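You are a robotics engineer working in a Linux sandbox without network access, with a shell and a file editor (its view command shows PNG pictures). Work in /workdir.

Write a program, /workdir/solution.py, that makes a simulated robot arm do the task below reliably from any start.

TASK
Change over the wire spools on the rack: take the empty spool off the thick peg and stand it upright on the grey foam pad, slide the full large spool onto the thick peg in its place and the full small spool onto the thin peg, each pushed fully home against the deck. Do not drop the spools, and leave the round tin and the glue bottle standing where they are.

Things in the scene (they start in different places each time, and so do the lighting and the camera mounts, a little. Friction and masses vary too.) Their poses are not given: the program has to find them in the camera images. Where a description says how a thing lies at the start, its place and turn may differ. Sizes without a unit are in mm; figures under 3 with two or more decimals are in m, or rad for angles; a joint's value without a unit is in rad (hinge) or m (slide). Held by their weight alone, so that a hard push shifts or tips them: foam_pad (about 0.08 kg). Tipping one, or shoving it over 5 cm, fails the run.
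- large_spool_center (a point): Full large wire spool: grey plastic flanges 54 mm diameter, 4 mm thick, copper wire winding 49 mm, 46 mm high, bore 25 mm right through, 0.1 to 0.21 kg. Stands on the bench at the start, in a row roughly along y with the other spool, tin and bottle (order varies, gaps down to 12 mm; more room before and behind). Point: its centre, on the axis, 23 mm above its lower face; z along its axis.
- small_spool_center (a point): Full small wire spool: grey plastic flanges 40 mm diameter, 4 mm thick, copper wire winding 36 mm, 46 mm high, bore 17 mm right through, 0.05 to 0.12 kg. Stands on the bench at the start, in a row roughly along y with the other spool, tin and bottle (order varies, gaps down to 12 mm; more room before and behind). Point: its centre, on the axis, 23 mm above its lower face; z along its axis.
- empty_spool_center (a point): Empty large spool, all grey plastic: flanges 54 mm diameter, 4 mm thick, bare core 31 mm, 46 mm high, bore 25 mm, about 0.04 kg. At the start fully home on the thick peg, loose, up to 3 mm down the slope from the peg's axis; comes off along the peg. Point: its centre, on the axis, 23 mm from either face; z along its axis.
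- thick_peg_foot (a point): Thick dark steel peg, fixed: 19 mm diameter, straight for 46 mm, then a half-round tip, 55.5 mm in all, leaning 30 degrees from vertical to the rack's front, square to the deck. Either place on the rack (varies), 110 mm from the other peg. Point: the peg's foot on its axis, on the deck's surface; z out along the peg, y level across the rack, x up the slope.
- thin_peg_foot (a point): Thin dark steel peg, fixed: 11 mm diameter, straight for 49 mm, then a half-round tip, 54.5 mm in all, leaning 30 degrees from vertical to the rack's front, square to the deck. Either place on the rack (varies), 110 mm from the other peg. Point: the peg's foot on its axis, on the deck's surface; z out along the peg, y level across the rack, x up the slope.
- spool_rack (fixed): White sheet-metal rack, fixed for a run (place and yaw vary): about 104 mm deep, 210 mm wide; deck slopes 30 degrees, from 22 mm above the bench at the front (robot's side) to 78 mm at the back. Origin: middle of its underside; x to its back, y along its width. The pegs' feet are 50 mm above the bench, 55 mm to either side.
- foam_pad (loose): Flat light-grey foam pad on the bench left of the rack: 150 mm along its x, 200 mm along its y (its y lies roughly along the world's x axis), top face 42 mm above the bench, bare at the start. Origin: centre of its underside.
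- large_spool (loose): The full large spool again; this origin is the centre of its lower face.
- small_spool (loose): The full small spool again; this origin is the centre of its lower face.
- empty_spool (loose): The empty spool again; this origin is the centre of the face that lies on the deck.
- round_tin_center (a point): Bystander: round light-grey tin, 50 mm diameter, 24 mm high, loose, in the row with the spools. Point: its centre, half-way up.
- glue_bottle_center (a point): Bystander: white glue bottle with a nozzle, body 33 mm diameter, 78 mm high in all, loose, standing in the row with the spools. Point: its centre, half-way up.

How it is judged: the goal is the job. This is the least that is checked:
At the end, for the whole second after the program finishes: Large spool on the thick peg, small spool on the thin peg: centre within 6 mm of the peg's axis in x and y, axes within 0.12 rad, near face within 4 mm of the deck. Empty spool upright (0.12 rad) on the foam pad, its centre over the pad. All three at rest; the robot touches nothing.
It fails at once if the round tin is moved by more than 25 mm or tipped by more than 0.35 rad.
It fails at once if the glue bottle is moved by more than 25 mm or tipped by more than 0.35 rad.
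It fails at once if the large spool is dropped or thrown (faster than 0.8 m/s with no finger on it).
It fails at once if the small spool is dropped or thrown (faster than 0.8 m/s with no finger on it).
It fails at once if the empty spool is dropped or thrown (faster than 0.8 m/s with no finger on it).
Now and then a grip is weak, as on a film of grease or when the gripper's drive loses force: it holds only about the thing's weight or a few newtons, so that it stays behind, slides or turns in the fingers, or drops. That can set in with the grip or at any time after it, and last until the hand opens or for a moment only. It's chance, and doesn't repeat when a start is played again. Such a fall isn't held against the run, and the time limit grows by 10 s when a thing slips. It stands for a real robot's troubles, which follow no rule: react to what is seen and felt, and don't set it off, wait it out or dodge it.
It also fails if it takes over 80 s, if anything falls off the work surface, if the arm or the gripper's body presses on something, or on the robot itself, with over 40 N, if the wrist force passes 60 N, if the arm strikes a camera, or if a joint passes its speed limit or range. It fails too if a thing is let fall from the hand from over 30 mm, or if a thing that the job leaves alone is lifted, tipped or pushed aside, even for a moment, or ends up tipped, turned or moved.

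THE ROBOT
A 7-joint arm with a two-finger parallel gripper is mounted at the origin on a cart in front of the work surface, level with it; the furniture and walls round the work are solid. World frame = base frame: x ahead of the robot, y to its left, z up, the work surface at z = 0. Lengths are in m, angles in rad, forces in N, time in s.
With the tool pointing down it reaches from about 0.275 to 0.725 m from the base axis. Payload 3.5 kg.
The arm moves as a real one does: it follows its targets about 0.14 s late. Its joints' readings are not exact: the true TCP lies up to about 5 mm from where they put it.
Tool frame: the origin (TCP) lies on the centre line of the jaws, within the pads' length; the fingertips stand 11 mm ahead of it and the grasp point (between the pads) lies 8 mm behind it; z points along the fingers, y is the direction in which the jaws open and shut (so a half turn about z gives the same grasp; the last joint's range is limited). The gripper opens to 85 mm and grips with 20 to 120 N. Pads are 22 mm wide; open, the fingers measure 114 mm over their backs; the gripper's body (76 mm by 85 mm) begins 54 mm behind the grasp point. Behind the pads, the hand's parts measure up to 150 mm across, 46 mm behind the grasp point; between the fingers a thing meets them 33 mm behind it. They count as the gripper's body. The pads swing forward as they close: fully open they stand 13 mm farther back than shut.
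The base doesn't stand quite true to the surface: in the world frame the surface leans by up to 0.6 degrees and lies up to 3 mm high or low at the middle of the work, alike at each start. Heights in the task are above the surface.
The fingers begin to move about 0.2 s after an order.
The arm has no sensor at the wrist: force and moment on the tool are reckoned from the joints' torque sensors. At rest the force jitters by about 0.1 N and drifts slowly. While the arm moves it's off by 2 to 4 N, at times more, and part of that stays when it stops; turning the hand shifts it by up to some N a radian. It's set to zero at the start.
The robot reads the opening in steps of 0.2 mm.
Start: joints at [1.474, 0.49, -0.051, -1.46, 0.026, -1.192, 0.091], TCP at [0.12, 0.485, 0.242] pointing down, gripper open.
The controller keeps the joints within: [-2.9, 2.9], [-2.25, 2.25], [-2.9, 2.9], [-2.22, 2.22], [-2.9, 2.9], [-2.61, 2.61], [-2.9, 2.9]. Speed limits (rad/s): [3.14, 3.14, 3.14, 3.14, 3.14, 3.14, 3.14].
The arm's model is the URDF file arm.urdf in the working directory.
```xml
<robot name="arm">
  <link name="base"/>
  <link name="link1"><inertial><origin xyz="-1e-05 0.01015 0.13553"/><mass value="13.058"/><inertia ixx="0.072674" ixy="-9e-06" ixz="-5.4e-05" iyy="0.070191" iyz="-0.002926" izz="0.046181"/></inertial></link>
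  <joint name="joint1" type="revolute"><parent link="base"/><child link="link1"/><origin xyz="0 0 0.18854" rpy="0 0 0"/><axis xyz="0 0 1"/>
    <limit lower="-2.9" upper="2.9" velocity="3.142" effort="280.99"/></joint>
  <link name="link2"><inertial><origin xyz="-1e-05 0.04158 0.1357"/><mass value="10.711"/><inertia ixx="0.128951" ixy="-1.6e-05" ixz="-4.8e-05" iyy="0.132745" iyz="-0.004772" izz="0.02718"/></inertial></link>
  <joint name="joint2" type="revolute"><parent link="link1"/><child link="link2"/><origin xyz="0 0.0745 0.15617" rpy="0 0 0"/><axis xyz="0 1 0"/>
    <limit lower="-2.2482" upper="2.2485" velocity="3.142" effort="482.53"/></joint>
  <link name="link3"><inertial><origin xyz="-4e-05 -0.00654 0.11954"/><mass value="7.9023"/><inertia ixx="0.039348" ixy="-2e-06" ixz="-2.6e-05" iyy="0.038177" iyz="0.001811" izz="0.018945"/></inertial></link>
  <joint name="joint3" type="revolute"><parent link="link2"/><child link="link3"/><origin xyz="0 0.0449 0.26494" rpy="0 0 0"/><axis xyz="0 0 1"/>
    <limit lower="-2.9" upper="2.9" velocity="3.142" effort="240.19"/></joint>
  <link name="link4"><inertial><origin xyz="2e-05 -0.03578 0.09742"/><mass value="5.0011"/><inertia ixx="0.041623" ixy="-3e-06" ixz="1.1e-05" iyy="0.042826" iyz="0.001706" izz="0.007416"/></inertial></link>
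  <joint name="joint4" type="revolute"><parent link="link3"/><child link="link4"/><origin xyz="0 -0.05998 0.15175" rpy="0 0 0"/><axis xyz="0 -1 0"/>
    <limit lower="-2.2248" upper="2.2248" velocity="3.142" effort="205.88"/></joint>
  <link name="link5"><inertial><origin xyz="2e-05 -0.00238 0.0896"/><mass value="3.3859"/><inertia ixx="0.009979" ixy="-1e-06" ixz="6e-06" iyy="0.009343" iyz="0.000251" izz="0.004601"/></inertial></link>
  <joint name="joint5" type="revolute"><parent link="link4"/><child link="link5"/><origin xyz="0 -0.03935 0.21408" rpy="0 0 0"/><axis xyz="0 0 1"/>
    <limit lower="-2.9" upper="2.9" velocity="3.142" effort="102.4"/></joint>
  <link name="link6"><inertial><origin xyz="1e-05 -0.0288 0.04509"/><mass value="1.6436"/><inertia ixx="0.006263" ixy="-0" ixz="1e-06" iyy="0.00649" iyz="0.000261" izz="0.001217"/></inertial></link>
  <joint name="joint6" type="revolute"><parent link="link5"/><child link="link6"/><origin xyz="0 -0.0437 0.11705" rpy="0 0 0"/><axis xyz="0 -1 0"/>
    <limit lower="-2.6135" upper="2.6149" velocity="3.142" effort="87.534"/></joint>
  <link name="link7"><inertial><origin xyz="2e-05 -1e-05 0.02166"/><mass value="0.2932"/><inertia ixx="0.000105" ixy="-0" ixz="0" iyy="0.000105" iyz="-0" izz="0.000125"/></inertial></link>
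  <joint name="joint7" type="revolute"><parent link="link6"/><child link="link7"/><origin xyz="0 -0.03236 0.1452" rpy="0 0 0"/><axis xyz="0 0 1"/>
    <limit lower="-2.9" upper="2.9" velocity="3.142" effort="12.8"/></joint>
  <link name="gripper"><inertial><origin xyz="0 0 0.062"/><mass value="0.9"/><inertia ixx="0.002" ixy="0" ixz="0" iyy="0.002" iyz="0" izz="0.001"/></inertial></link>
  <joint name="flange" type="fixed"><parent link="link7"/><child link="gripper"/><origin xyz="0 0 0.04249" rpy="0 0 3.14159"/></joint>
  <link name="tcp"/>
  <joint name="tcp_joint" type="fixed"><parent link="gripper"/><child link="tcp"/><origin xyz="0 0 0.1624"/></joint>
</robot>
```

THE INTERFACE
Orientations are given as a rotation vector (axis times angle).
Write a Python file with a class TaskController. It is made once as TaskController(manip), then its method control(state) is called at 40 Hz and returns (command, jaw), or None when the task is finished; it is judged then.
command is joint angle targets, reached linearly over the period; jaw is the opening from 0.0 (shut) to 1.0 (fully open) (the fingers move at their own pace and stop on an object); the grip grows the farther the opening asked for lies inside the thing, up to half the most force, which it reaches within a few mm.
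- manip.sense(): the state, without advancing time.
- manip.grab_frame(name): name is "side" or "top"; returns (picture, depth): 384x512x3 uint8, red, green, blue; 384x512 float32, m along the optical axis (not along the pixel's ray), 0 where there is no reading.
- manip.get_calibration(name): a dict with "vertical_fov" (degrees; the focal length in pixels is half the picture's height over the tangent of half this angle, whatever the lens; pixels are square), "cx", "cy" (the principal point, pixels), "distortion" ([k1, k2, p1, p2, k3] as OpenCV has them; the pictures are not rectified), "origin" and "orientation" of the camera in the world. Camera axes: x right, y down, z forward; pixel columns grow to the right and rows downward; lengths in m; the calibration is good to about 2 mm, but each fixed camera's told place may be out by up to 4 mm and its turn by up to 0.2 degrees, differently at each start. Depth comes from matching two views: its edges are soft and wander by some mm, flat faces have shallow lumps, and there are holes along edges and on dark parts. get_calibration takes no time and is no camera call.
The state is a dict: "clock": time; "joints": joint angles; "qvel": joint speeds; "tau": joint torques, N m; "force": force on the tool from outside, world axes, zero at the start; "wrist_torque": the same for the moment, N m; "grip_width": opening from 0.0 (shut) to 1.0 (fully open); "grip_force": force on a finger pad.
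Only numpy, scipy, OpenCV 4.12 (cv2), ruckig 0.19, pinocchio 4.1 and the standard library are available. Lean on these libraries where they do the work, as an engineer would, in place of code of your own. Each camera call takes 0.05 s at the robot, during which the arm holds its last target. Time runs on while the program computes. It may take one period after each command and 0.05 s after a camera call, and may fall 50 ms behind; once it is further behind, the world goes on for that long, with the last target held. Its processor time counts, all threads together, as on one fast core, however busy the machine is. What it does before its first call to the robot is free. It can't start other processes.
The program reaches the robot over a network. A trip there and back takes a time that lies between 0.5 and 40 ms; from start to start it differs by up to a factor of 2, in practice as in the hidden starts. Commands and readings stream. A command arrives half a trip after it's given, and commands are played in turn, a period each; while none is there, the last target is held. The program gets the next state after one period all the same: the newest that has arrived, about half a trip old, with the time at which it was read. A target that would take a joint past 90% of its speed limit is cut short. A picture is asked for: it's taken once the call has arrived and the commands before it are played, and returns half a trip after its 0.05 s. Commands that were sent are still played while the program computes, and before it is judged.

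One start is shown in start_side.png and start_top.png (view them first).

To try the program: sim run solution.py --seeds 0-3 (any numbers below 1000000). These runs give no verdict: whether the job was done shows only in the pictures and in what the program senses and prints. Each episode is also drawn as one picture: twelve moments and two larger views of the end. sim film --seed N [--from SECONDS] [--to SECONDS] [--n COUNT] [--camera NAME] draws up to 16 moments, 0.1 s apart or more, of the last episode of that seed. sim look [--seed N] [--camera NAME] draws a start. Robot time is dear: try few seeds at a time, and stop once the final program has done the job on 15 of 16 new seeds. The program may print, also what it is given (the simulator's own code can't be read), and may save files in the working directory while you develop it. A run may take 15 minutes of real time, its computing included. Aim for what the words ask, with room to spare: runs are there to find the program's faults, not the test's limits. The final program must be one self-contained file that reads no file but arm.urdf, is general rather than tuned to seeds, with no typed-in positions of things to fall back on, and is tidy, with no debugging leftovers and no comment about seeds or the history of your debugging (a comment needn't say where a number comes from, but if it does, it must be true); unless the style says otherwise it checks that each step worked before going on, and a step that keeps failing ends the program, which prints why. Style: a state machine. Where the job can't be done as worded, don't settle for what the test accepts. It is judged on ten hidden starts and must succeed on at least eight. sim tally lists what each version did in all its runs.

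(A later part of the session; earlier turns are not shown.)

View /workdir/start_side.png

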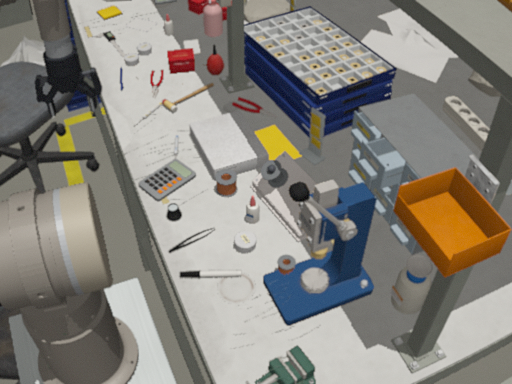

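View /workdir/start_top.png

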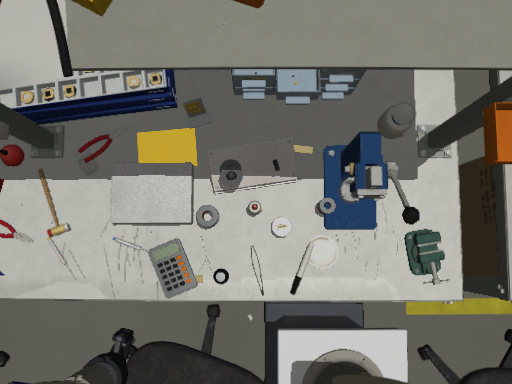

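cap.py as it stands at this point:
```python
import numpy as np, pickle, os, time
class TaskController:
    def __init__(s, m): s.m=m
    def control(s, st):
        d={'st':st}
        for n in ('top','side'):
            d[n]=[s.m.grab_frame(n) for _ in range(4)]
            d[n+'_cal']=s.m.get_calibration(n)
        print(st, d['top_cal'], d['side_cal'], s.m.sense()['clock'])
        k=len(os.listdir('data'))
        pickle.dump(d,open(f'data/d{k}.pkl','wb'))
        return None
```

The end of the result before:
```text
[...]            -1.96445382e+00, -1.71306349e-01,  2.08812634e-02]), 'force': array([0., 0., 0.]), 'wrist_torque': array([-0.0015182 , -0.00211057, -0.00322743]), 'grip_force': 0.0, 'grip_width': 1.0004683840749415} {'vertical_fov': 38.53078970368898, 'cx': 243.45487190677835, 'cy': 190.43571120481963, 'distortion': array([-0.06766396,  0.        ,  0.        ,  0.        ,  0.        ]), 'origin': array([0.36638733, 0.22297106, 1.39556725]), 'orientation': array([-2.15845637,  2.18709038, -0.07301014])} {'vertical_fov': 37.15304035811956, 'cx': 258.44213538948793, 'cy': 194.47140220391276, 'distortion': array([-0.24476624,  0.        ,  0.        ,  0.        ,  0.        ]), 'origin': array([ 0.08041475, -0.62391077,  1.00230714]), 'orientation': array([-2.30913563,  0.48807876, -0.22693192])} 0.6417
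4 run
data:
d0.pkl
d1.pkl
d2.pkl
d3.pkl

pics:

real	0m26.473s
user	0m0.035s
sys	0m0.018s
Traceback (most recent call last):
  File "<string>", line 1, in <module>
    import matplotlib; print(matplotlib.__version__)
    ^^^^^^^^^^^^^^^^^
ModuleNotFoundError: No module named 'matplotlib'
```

```bash
cd /workdir; cat > view.py <<'E'
import pickle,cv2,numpy as np
rows=[];rows2=[]
for k in range(4):
    d=pickle.load(open(f'data/d{k}.pkl','rb'))
    im,dp=d['top'][0]
    c=im[110:270,90:390,::-1]
    z=dp[110:270,90:390]
    h=d['top_cal']['origin'][2]-z
    zc=cv2.applyColorMap(np.clip((h+0.03)/0.15*255,0,255).astype(np.uint8),cv2.COLORMAP_TURBO); zc[z==0]=0
    rows.append(cv2.resize(np.hstack([c,zc]),None,fx=3,fy=3,interpolation=cv2.INTER_NEAREST))
    im,dp=d['side'][0]
    rows2.append(cv2.resize(im[100:320,160:380,::-1],None,fx=4,fy=4,interpolation=cv2.INTER_CUBIC))
cv2.imwrite('v1.png',np.vstack(rows))
cv2.imwrite('v2.png',np.vstack([np.hstack(rows2[:2]),np.hstack(rows2[2:])]))
E
python3 view.py
```

View /workdir/v1.png

View /workdir/v2.png

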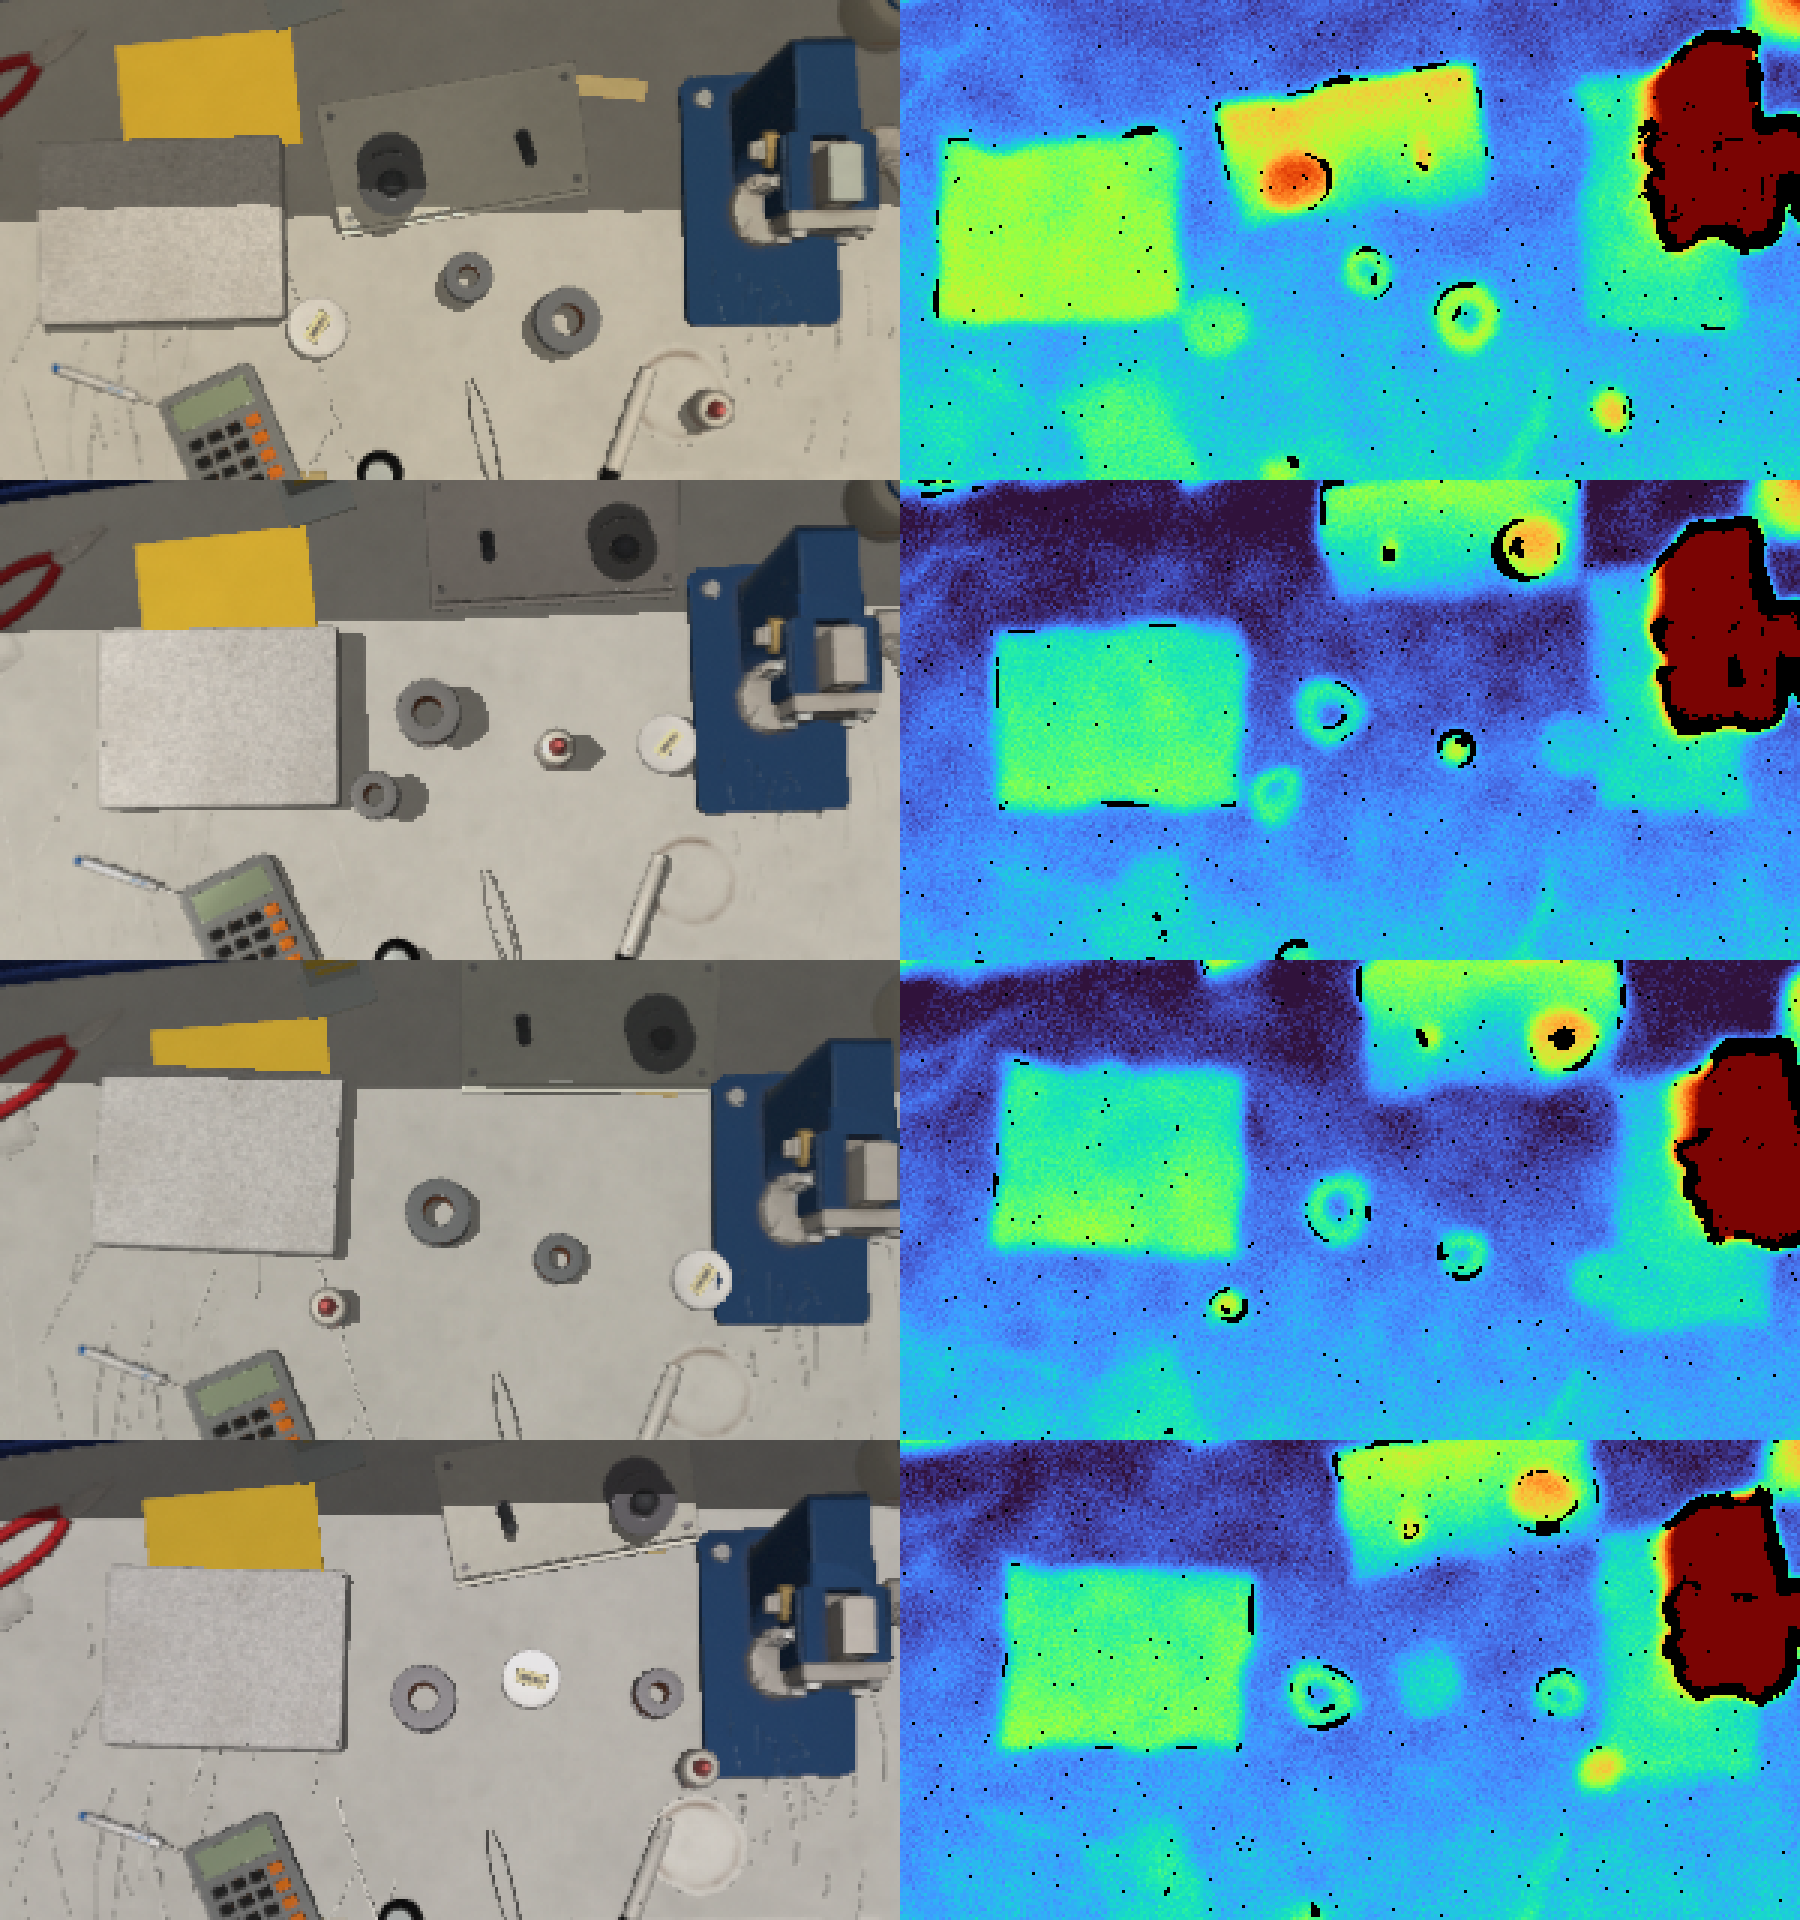

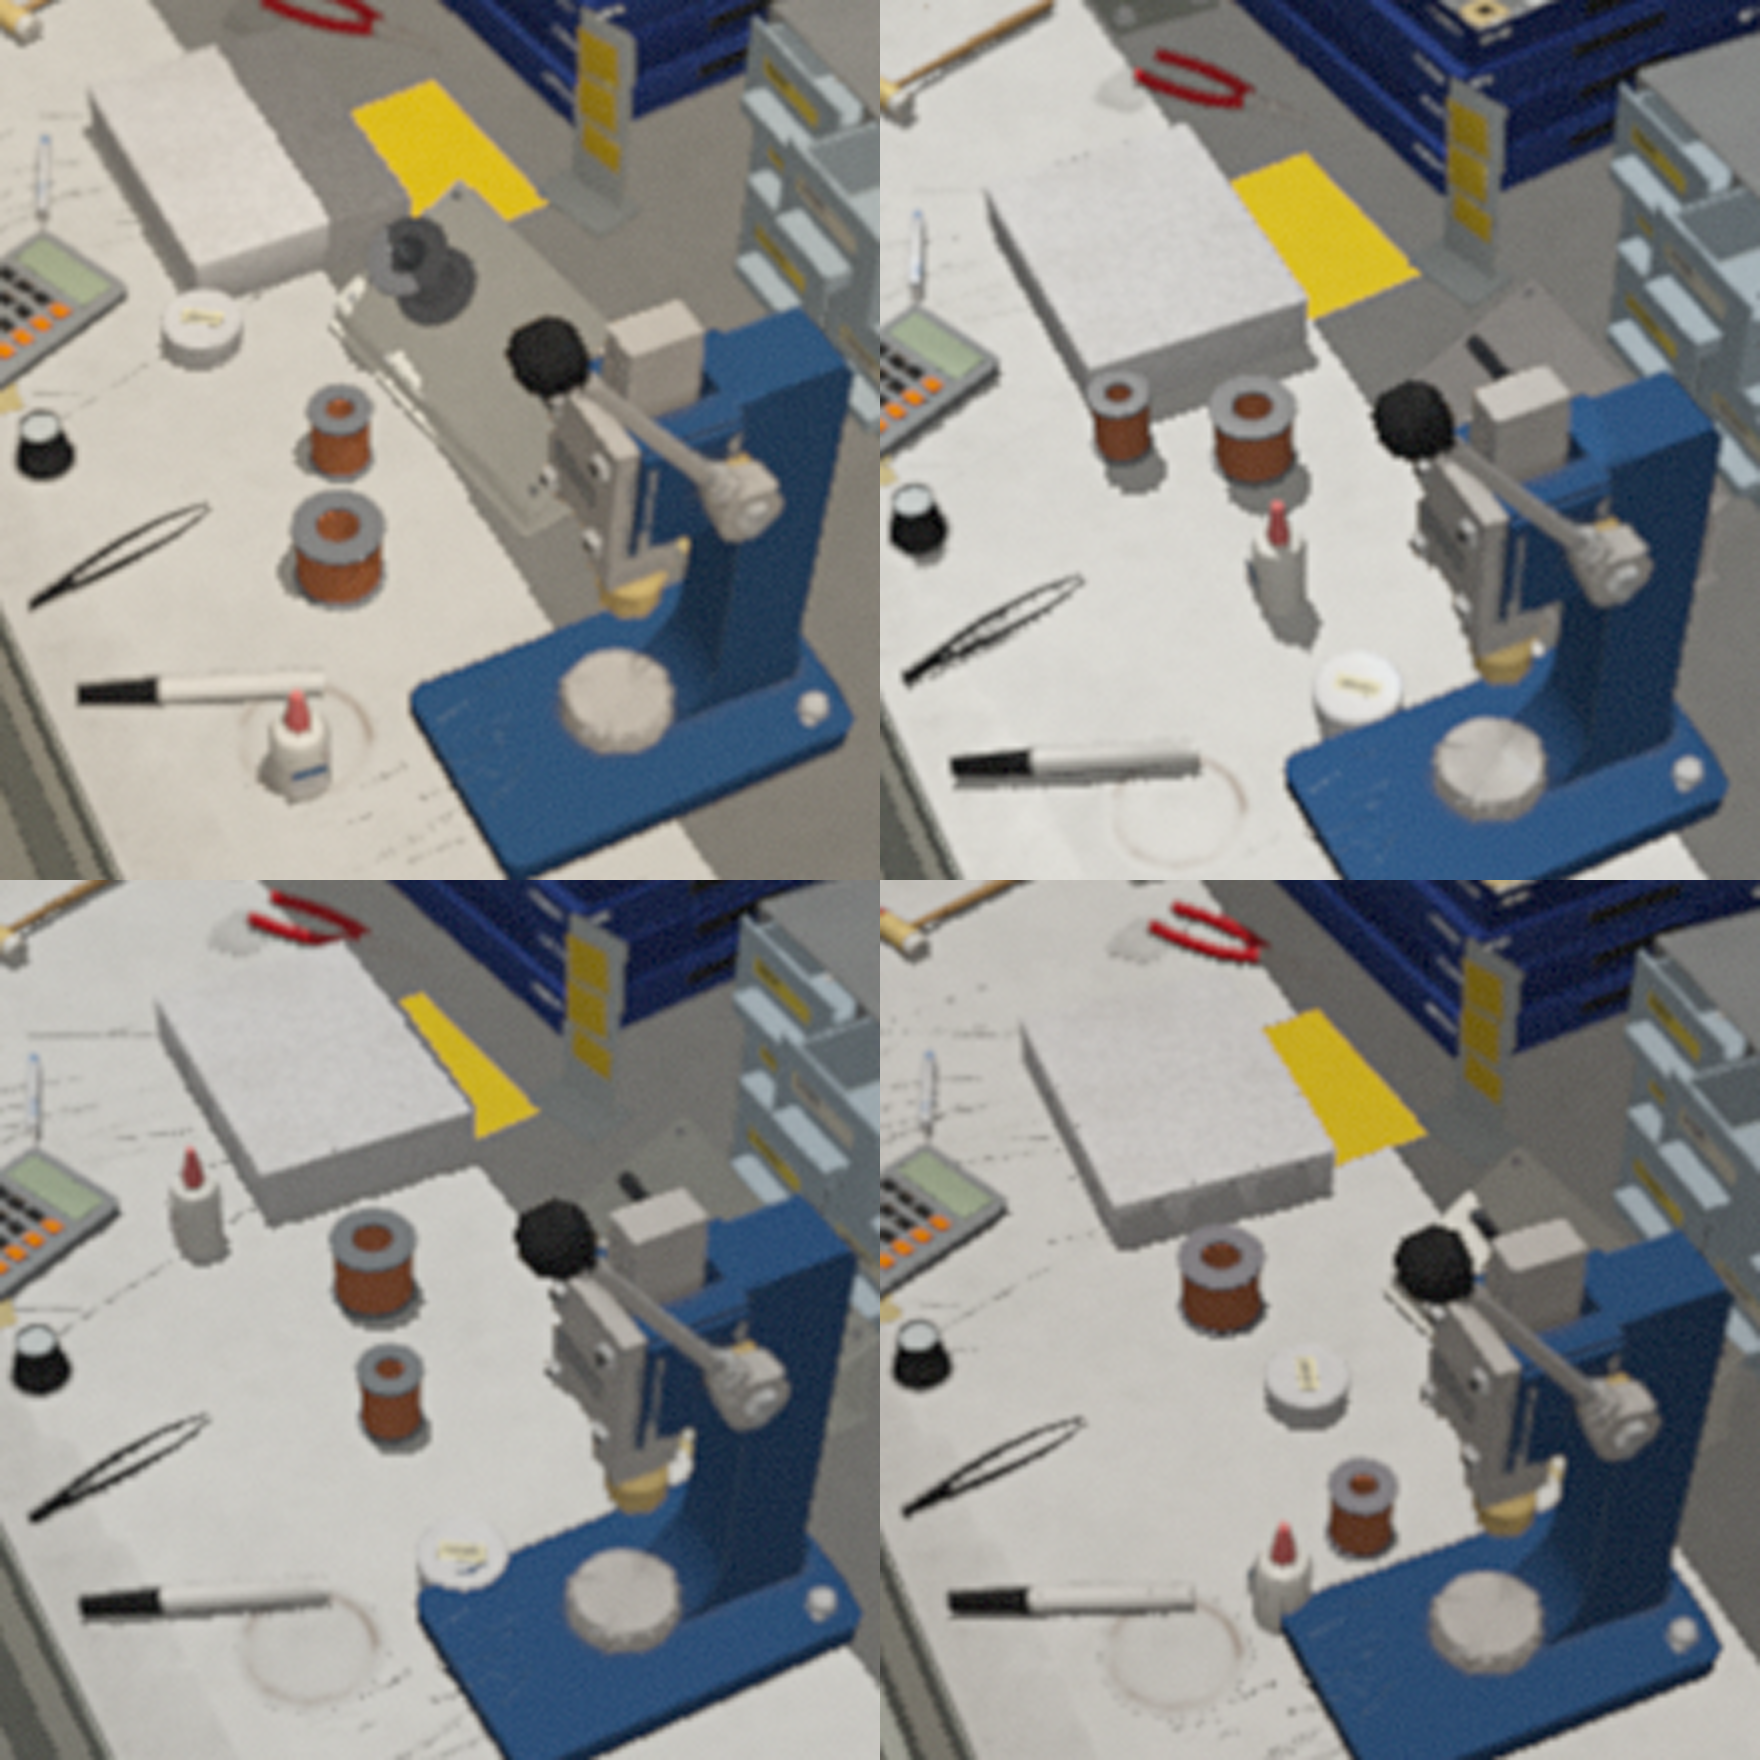

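```bash
cd /workdir; cat > lib.py <<'E'
import pickle,cv2,numpy as np
from scipy.spatial.transform import Rotation as Rot
class Cam:
    def __init__(s,c):
        f=192/np.tan(np.radians(c['vertical_fov'])/2)
        s.K=np.array([[f,0,c['cx']],[0,f,c['cy']],[0,0,1]]);s.D=np.array(c['distortion'],float)
        s.o=np.array(c['origin']);s.R=Rot.from_rotvec(c['orientation']).as_matrix()
        u,v=np.meshgrid(np.arange(512.),np.arange(384.))
        n=cv2.undistortPointsIter(np.stack([u,v],-1).reshape(-1,1,2),s.K,s.D,None,None,(3,20,1e-8)).reshape(384,512,2)
        s.rays=np.dstack([n,np.ones((384,512))])@s.R.T
    def cloud(s,d): return s.o+s.rays*d[...,None]
    def proj(s,P):
        p=(np.asarray(P)-s.o)@s.R; n=p[...,:2]/p[...,2:]
        n=n*(1+s.D[0]*(n**2).sum(-1,keepdims=True))
        return n*s.K[0,0]+s.K[:2,2]
def load(k): return pickle.load(open(f'data/d{k}.pkl','rb'))
def meand(fr):
    D=np.array([f[1] for f in fr]);n=(D>0).sum(0)
    return D.sum(0)/np.maximum(n,1)
E
cat > view.py <<'E'
from lib import *
d=load(1)
out=[]
for n in ('top','side'):
    c=Cam(d[n+'_cal']);z=meand(d[n]);P=c.cloud(z)[z>0]
    H=np.full((300,440),-1.)
    i=((1.0-P[:,0])/0.003).astype(int);j=((0.8-P[:,1])/0.003).astype(int)
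    ok=(i>=0)&(i<300)&(j>=0)&(j<440)
    np.maximum.at(H,(i[ok],j[ok]),P[ok,2])
    zc=cv2.applyColorMap(np.clip((H+0.02)/0.4*255,0,255).astype(np.uint8),cv2.COLORMAP_TURBO); zc[H<-.5]=0
    zc=cv2.resize(zc,None,fx=3,fy=3,interpolation=0)
    for x in np.arange(.1,1,.1): 
        y=int((1-x)*1000);cv2.line(zc,(0,y),(1320,y),(128,128,128),1);cv2.putText(zc,f'{x:.1f}',(0,y),0,.5,(255,255,255))
    for x in np.arange(-.5,.8,.1): 
        y=int((.8-x)*1000);cv2.line(zc,(y,0),(y,900),(128,128,128),1);cv2.putText(zc,f'{x:.1f}',(y,15),0,.5,(255,255,255))
    out.append(zc)
    D=np.array([f[1] for f in d[n]]); ok=(D>0).all(0); print(n,'temporal sd',np.median(D.std(0,ddof=1)[ok]))
    I=np.array([f[0] for f in d[n]]).astype(float);print(I.std(0,ddof=1).mean())
cv2.imwrite('v1.png',np.vstack(out))
o=[]
d=load(0)
c=Cam(d['top_cal'])
for f in d['top'][:3]+[(0,meand(d['top']))]:
    H=c.cloud(f[1])[90:260,90:390,2]
    zc=cv2.applyColorMap(np.clip((H+0.015)/0.11*255,0,255).astype(np.uint8),cv2.COLORMAP_TURBO); zc[H>1]=0
    o.append(cv2.resize(zc,None,fx=3,fy=3,interpolation=0))
cv2.imwrite('v2.png',np.vstack([np.hstack(o[:2]),np.hstack(o[2:])]))
E
python3 view.py; sim look --seed 1 --camera foo
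```

View /workdir/v1.png

View /workdir/v2.png

```text
top temporal sd 0.0031025428
0.46688435819606894
side temporal sd 0.003377371
1.3888096928165785
refused: cameras: side, top
```

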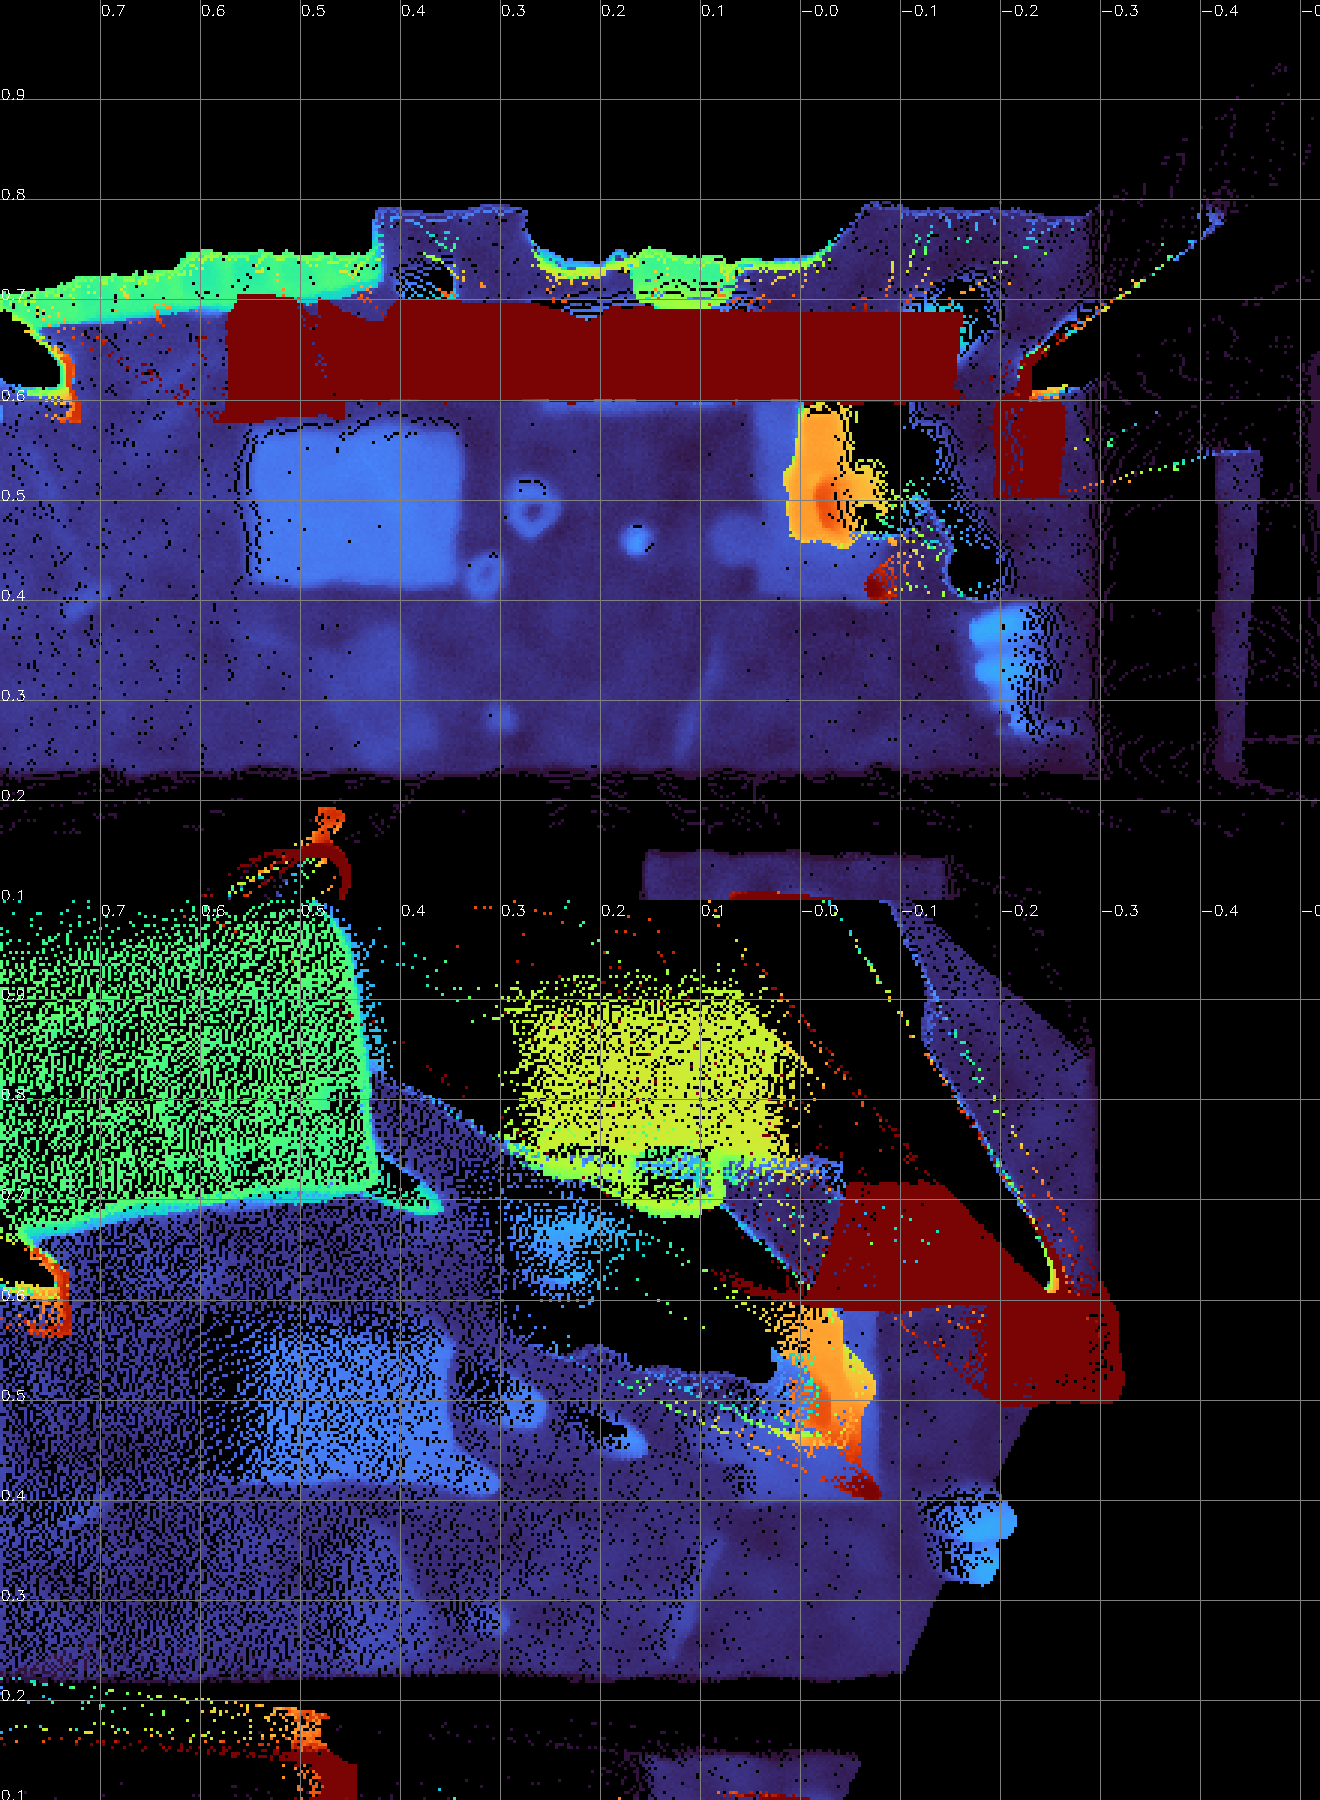

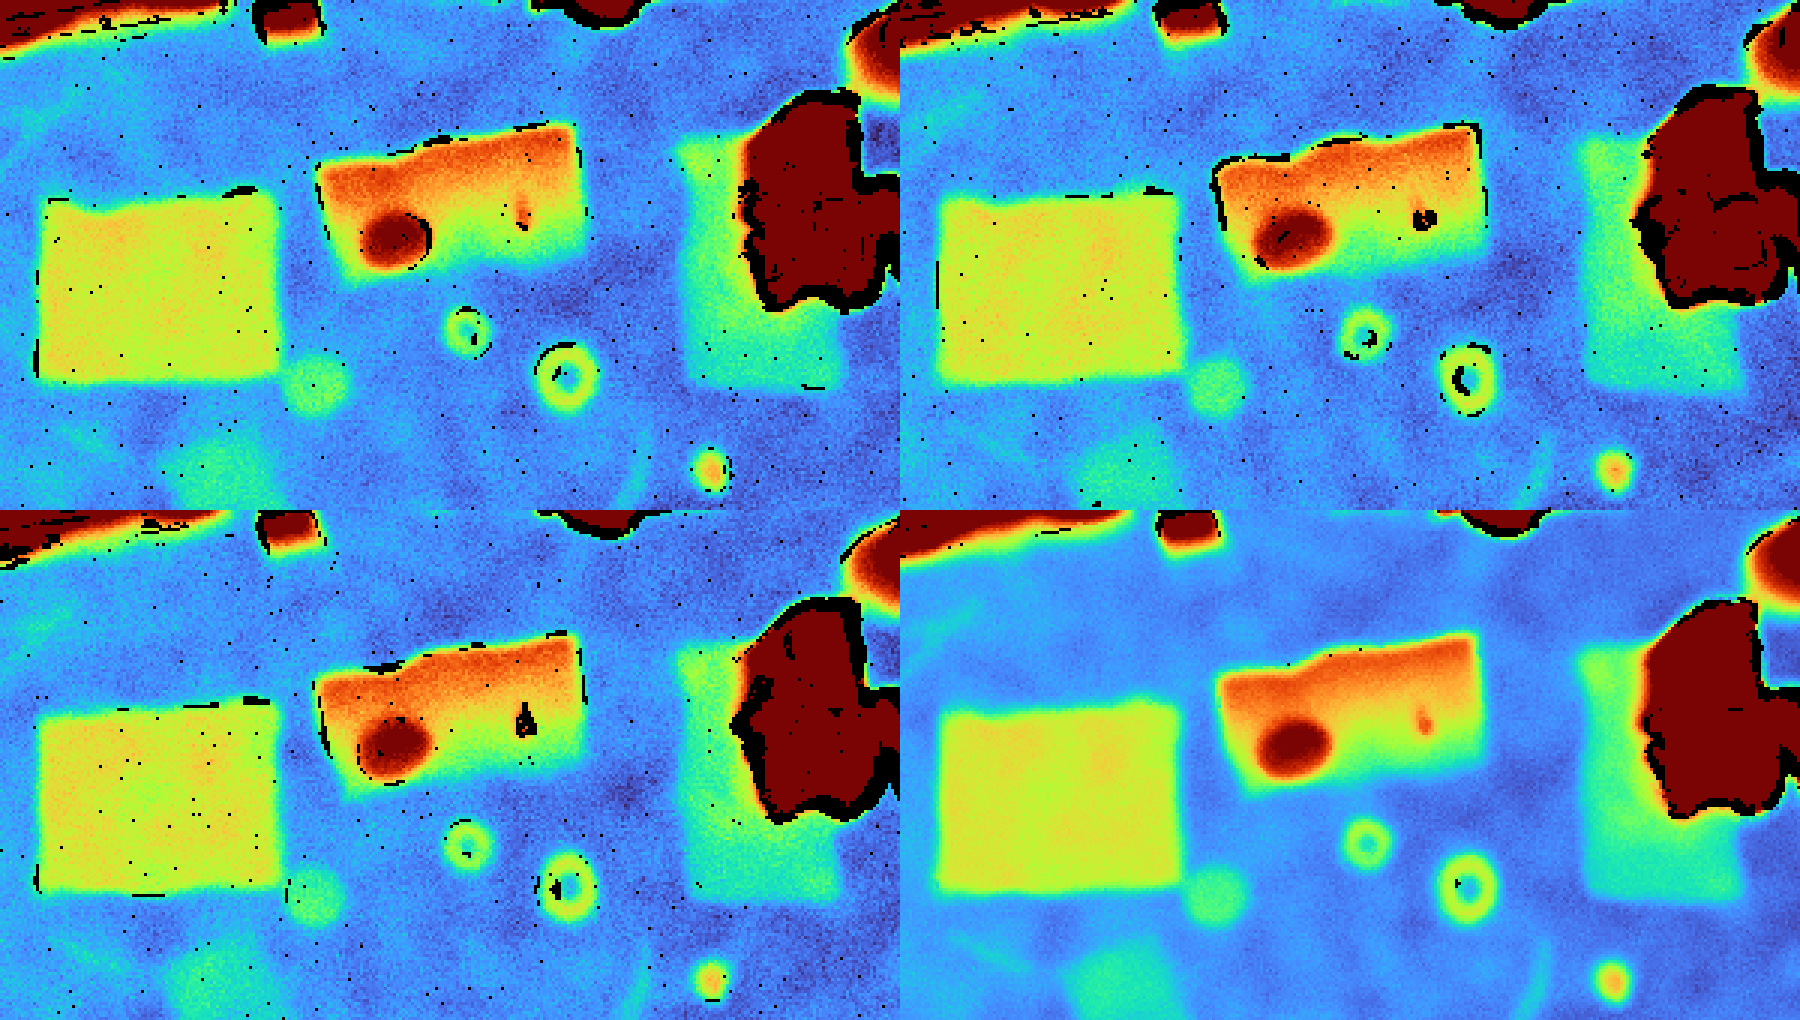

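```bash
cd /workdir; sed -i 's/range(4)\]/range(6 if n=="top" else 2)]/; /print/d' cap.py; sim run cap.py --seeds 4-23 | grep -c ran; cat > view.py <<'E'
from lib import *
o=[]
for k in range(24):
    d=load(k);c=Cam(d['top_cal'])
    X,Y=np.meshgrid(0.76-np.arange(220)*.002,0.62-np.arange(350)*.002,indexing='ij')
    uv=c.proj(np.dstack([X,Y,X*0+.04])).astype(np.float32)
    im=cv2.remap(d['top'][0][0][...,::-1].copy(),uv[...,0],uv[...,1],cv2.INTER_CUBIC)
    im=cv2.resize(im,None,fx=1.4,fy=1.4)
    cv2.putText(im,str(k),(5,20),0,.7,(0,0,255),2)
    o.append(im)
cv2.imwrite('v1.png',np.vstack([np.hstack(o[i:i+4]) for i in range(0,24,4)]))
P=c.cloud(meand(d['top']))
print('shelf',P[30:60:10,200:400:50].round(3))
E
python3 view.py
```

View /workdir/v1.png

```text
20
shelf [[[0.642 0.29  0.664]
  [0.644 0.22  0.664]
  [0.647 0.15  0.663]
  [0.649 0.079 0.661]]

 [[0.628 0.289 0.664]
  [0.63  0.22  0.663]
  [0.633 0.15  0.661]
  [0.635 0.079 0.661]]

 [[0.613 0.289 0.665]
  [0.615 0.219 0.664]
  [0.618 0.15  0.661]
  [0.621 0.079 0.66 ]]]
```

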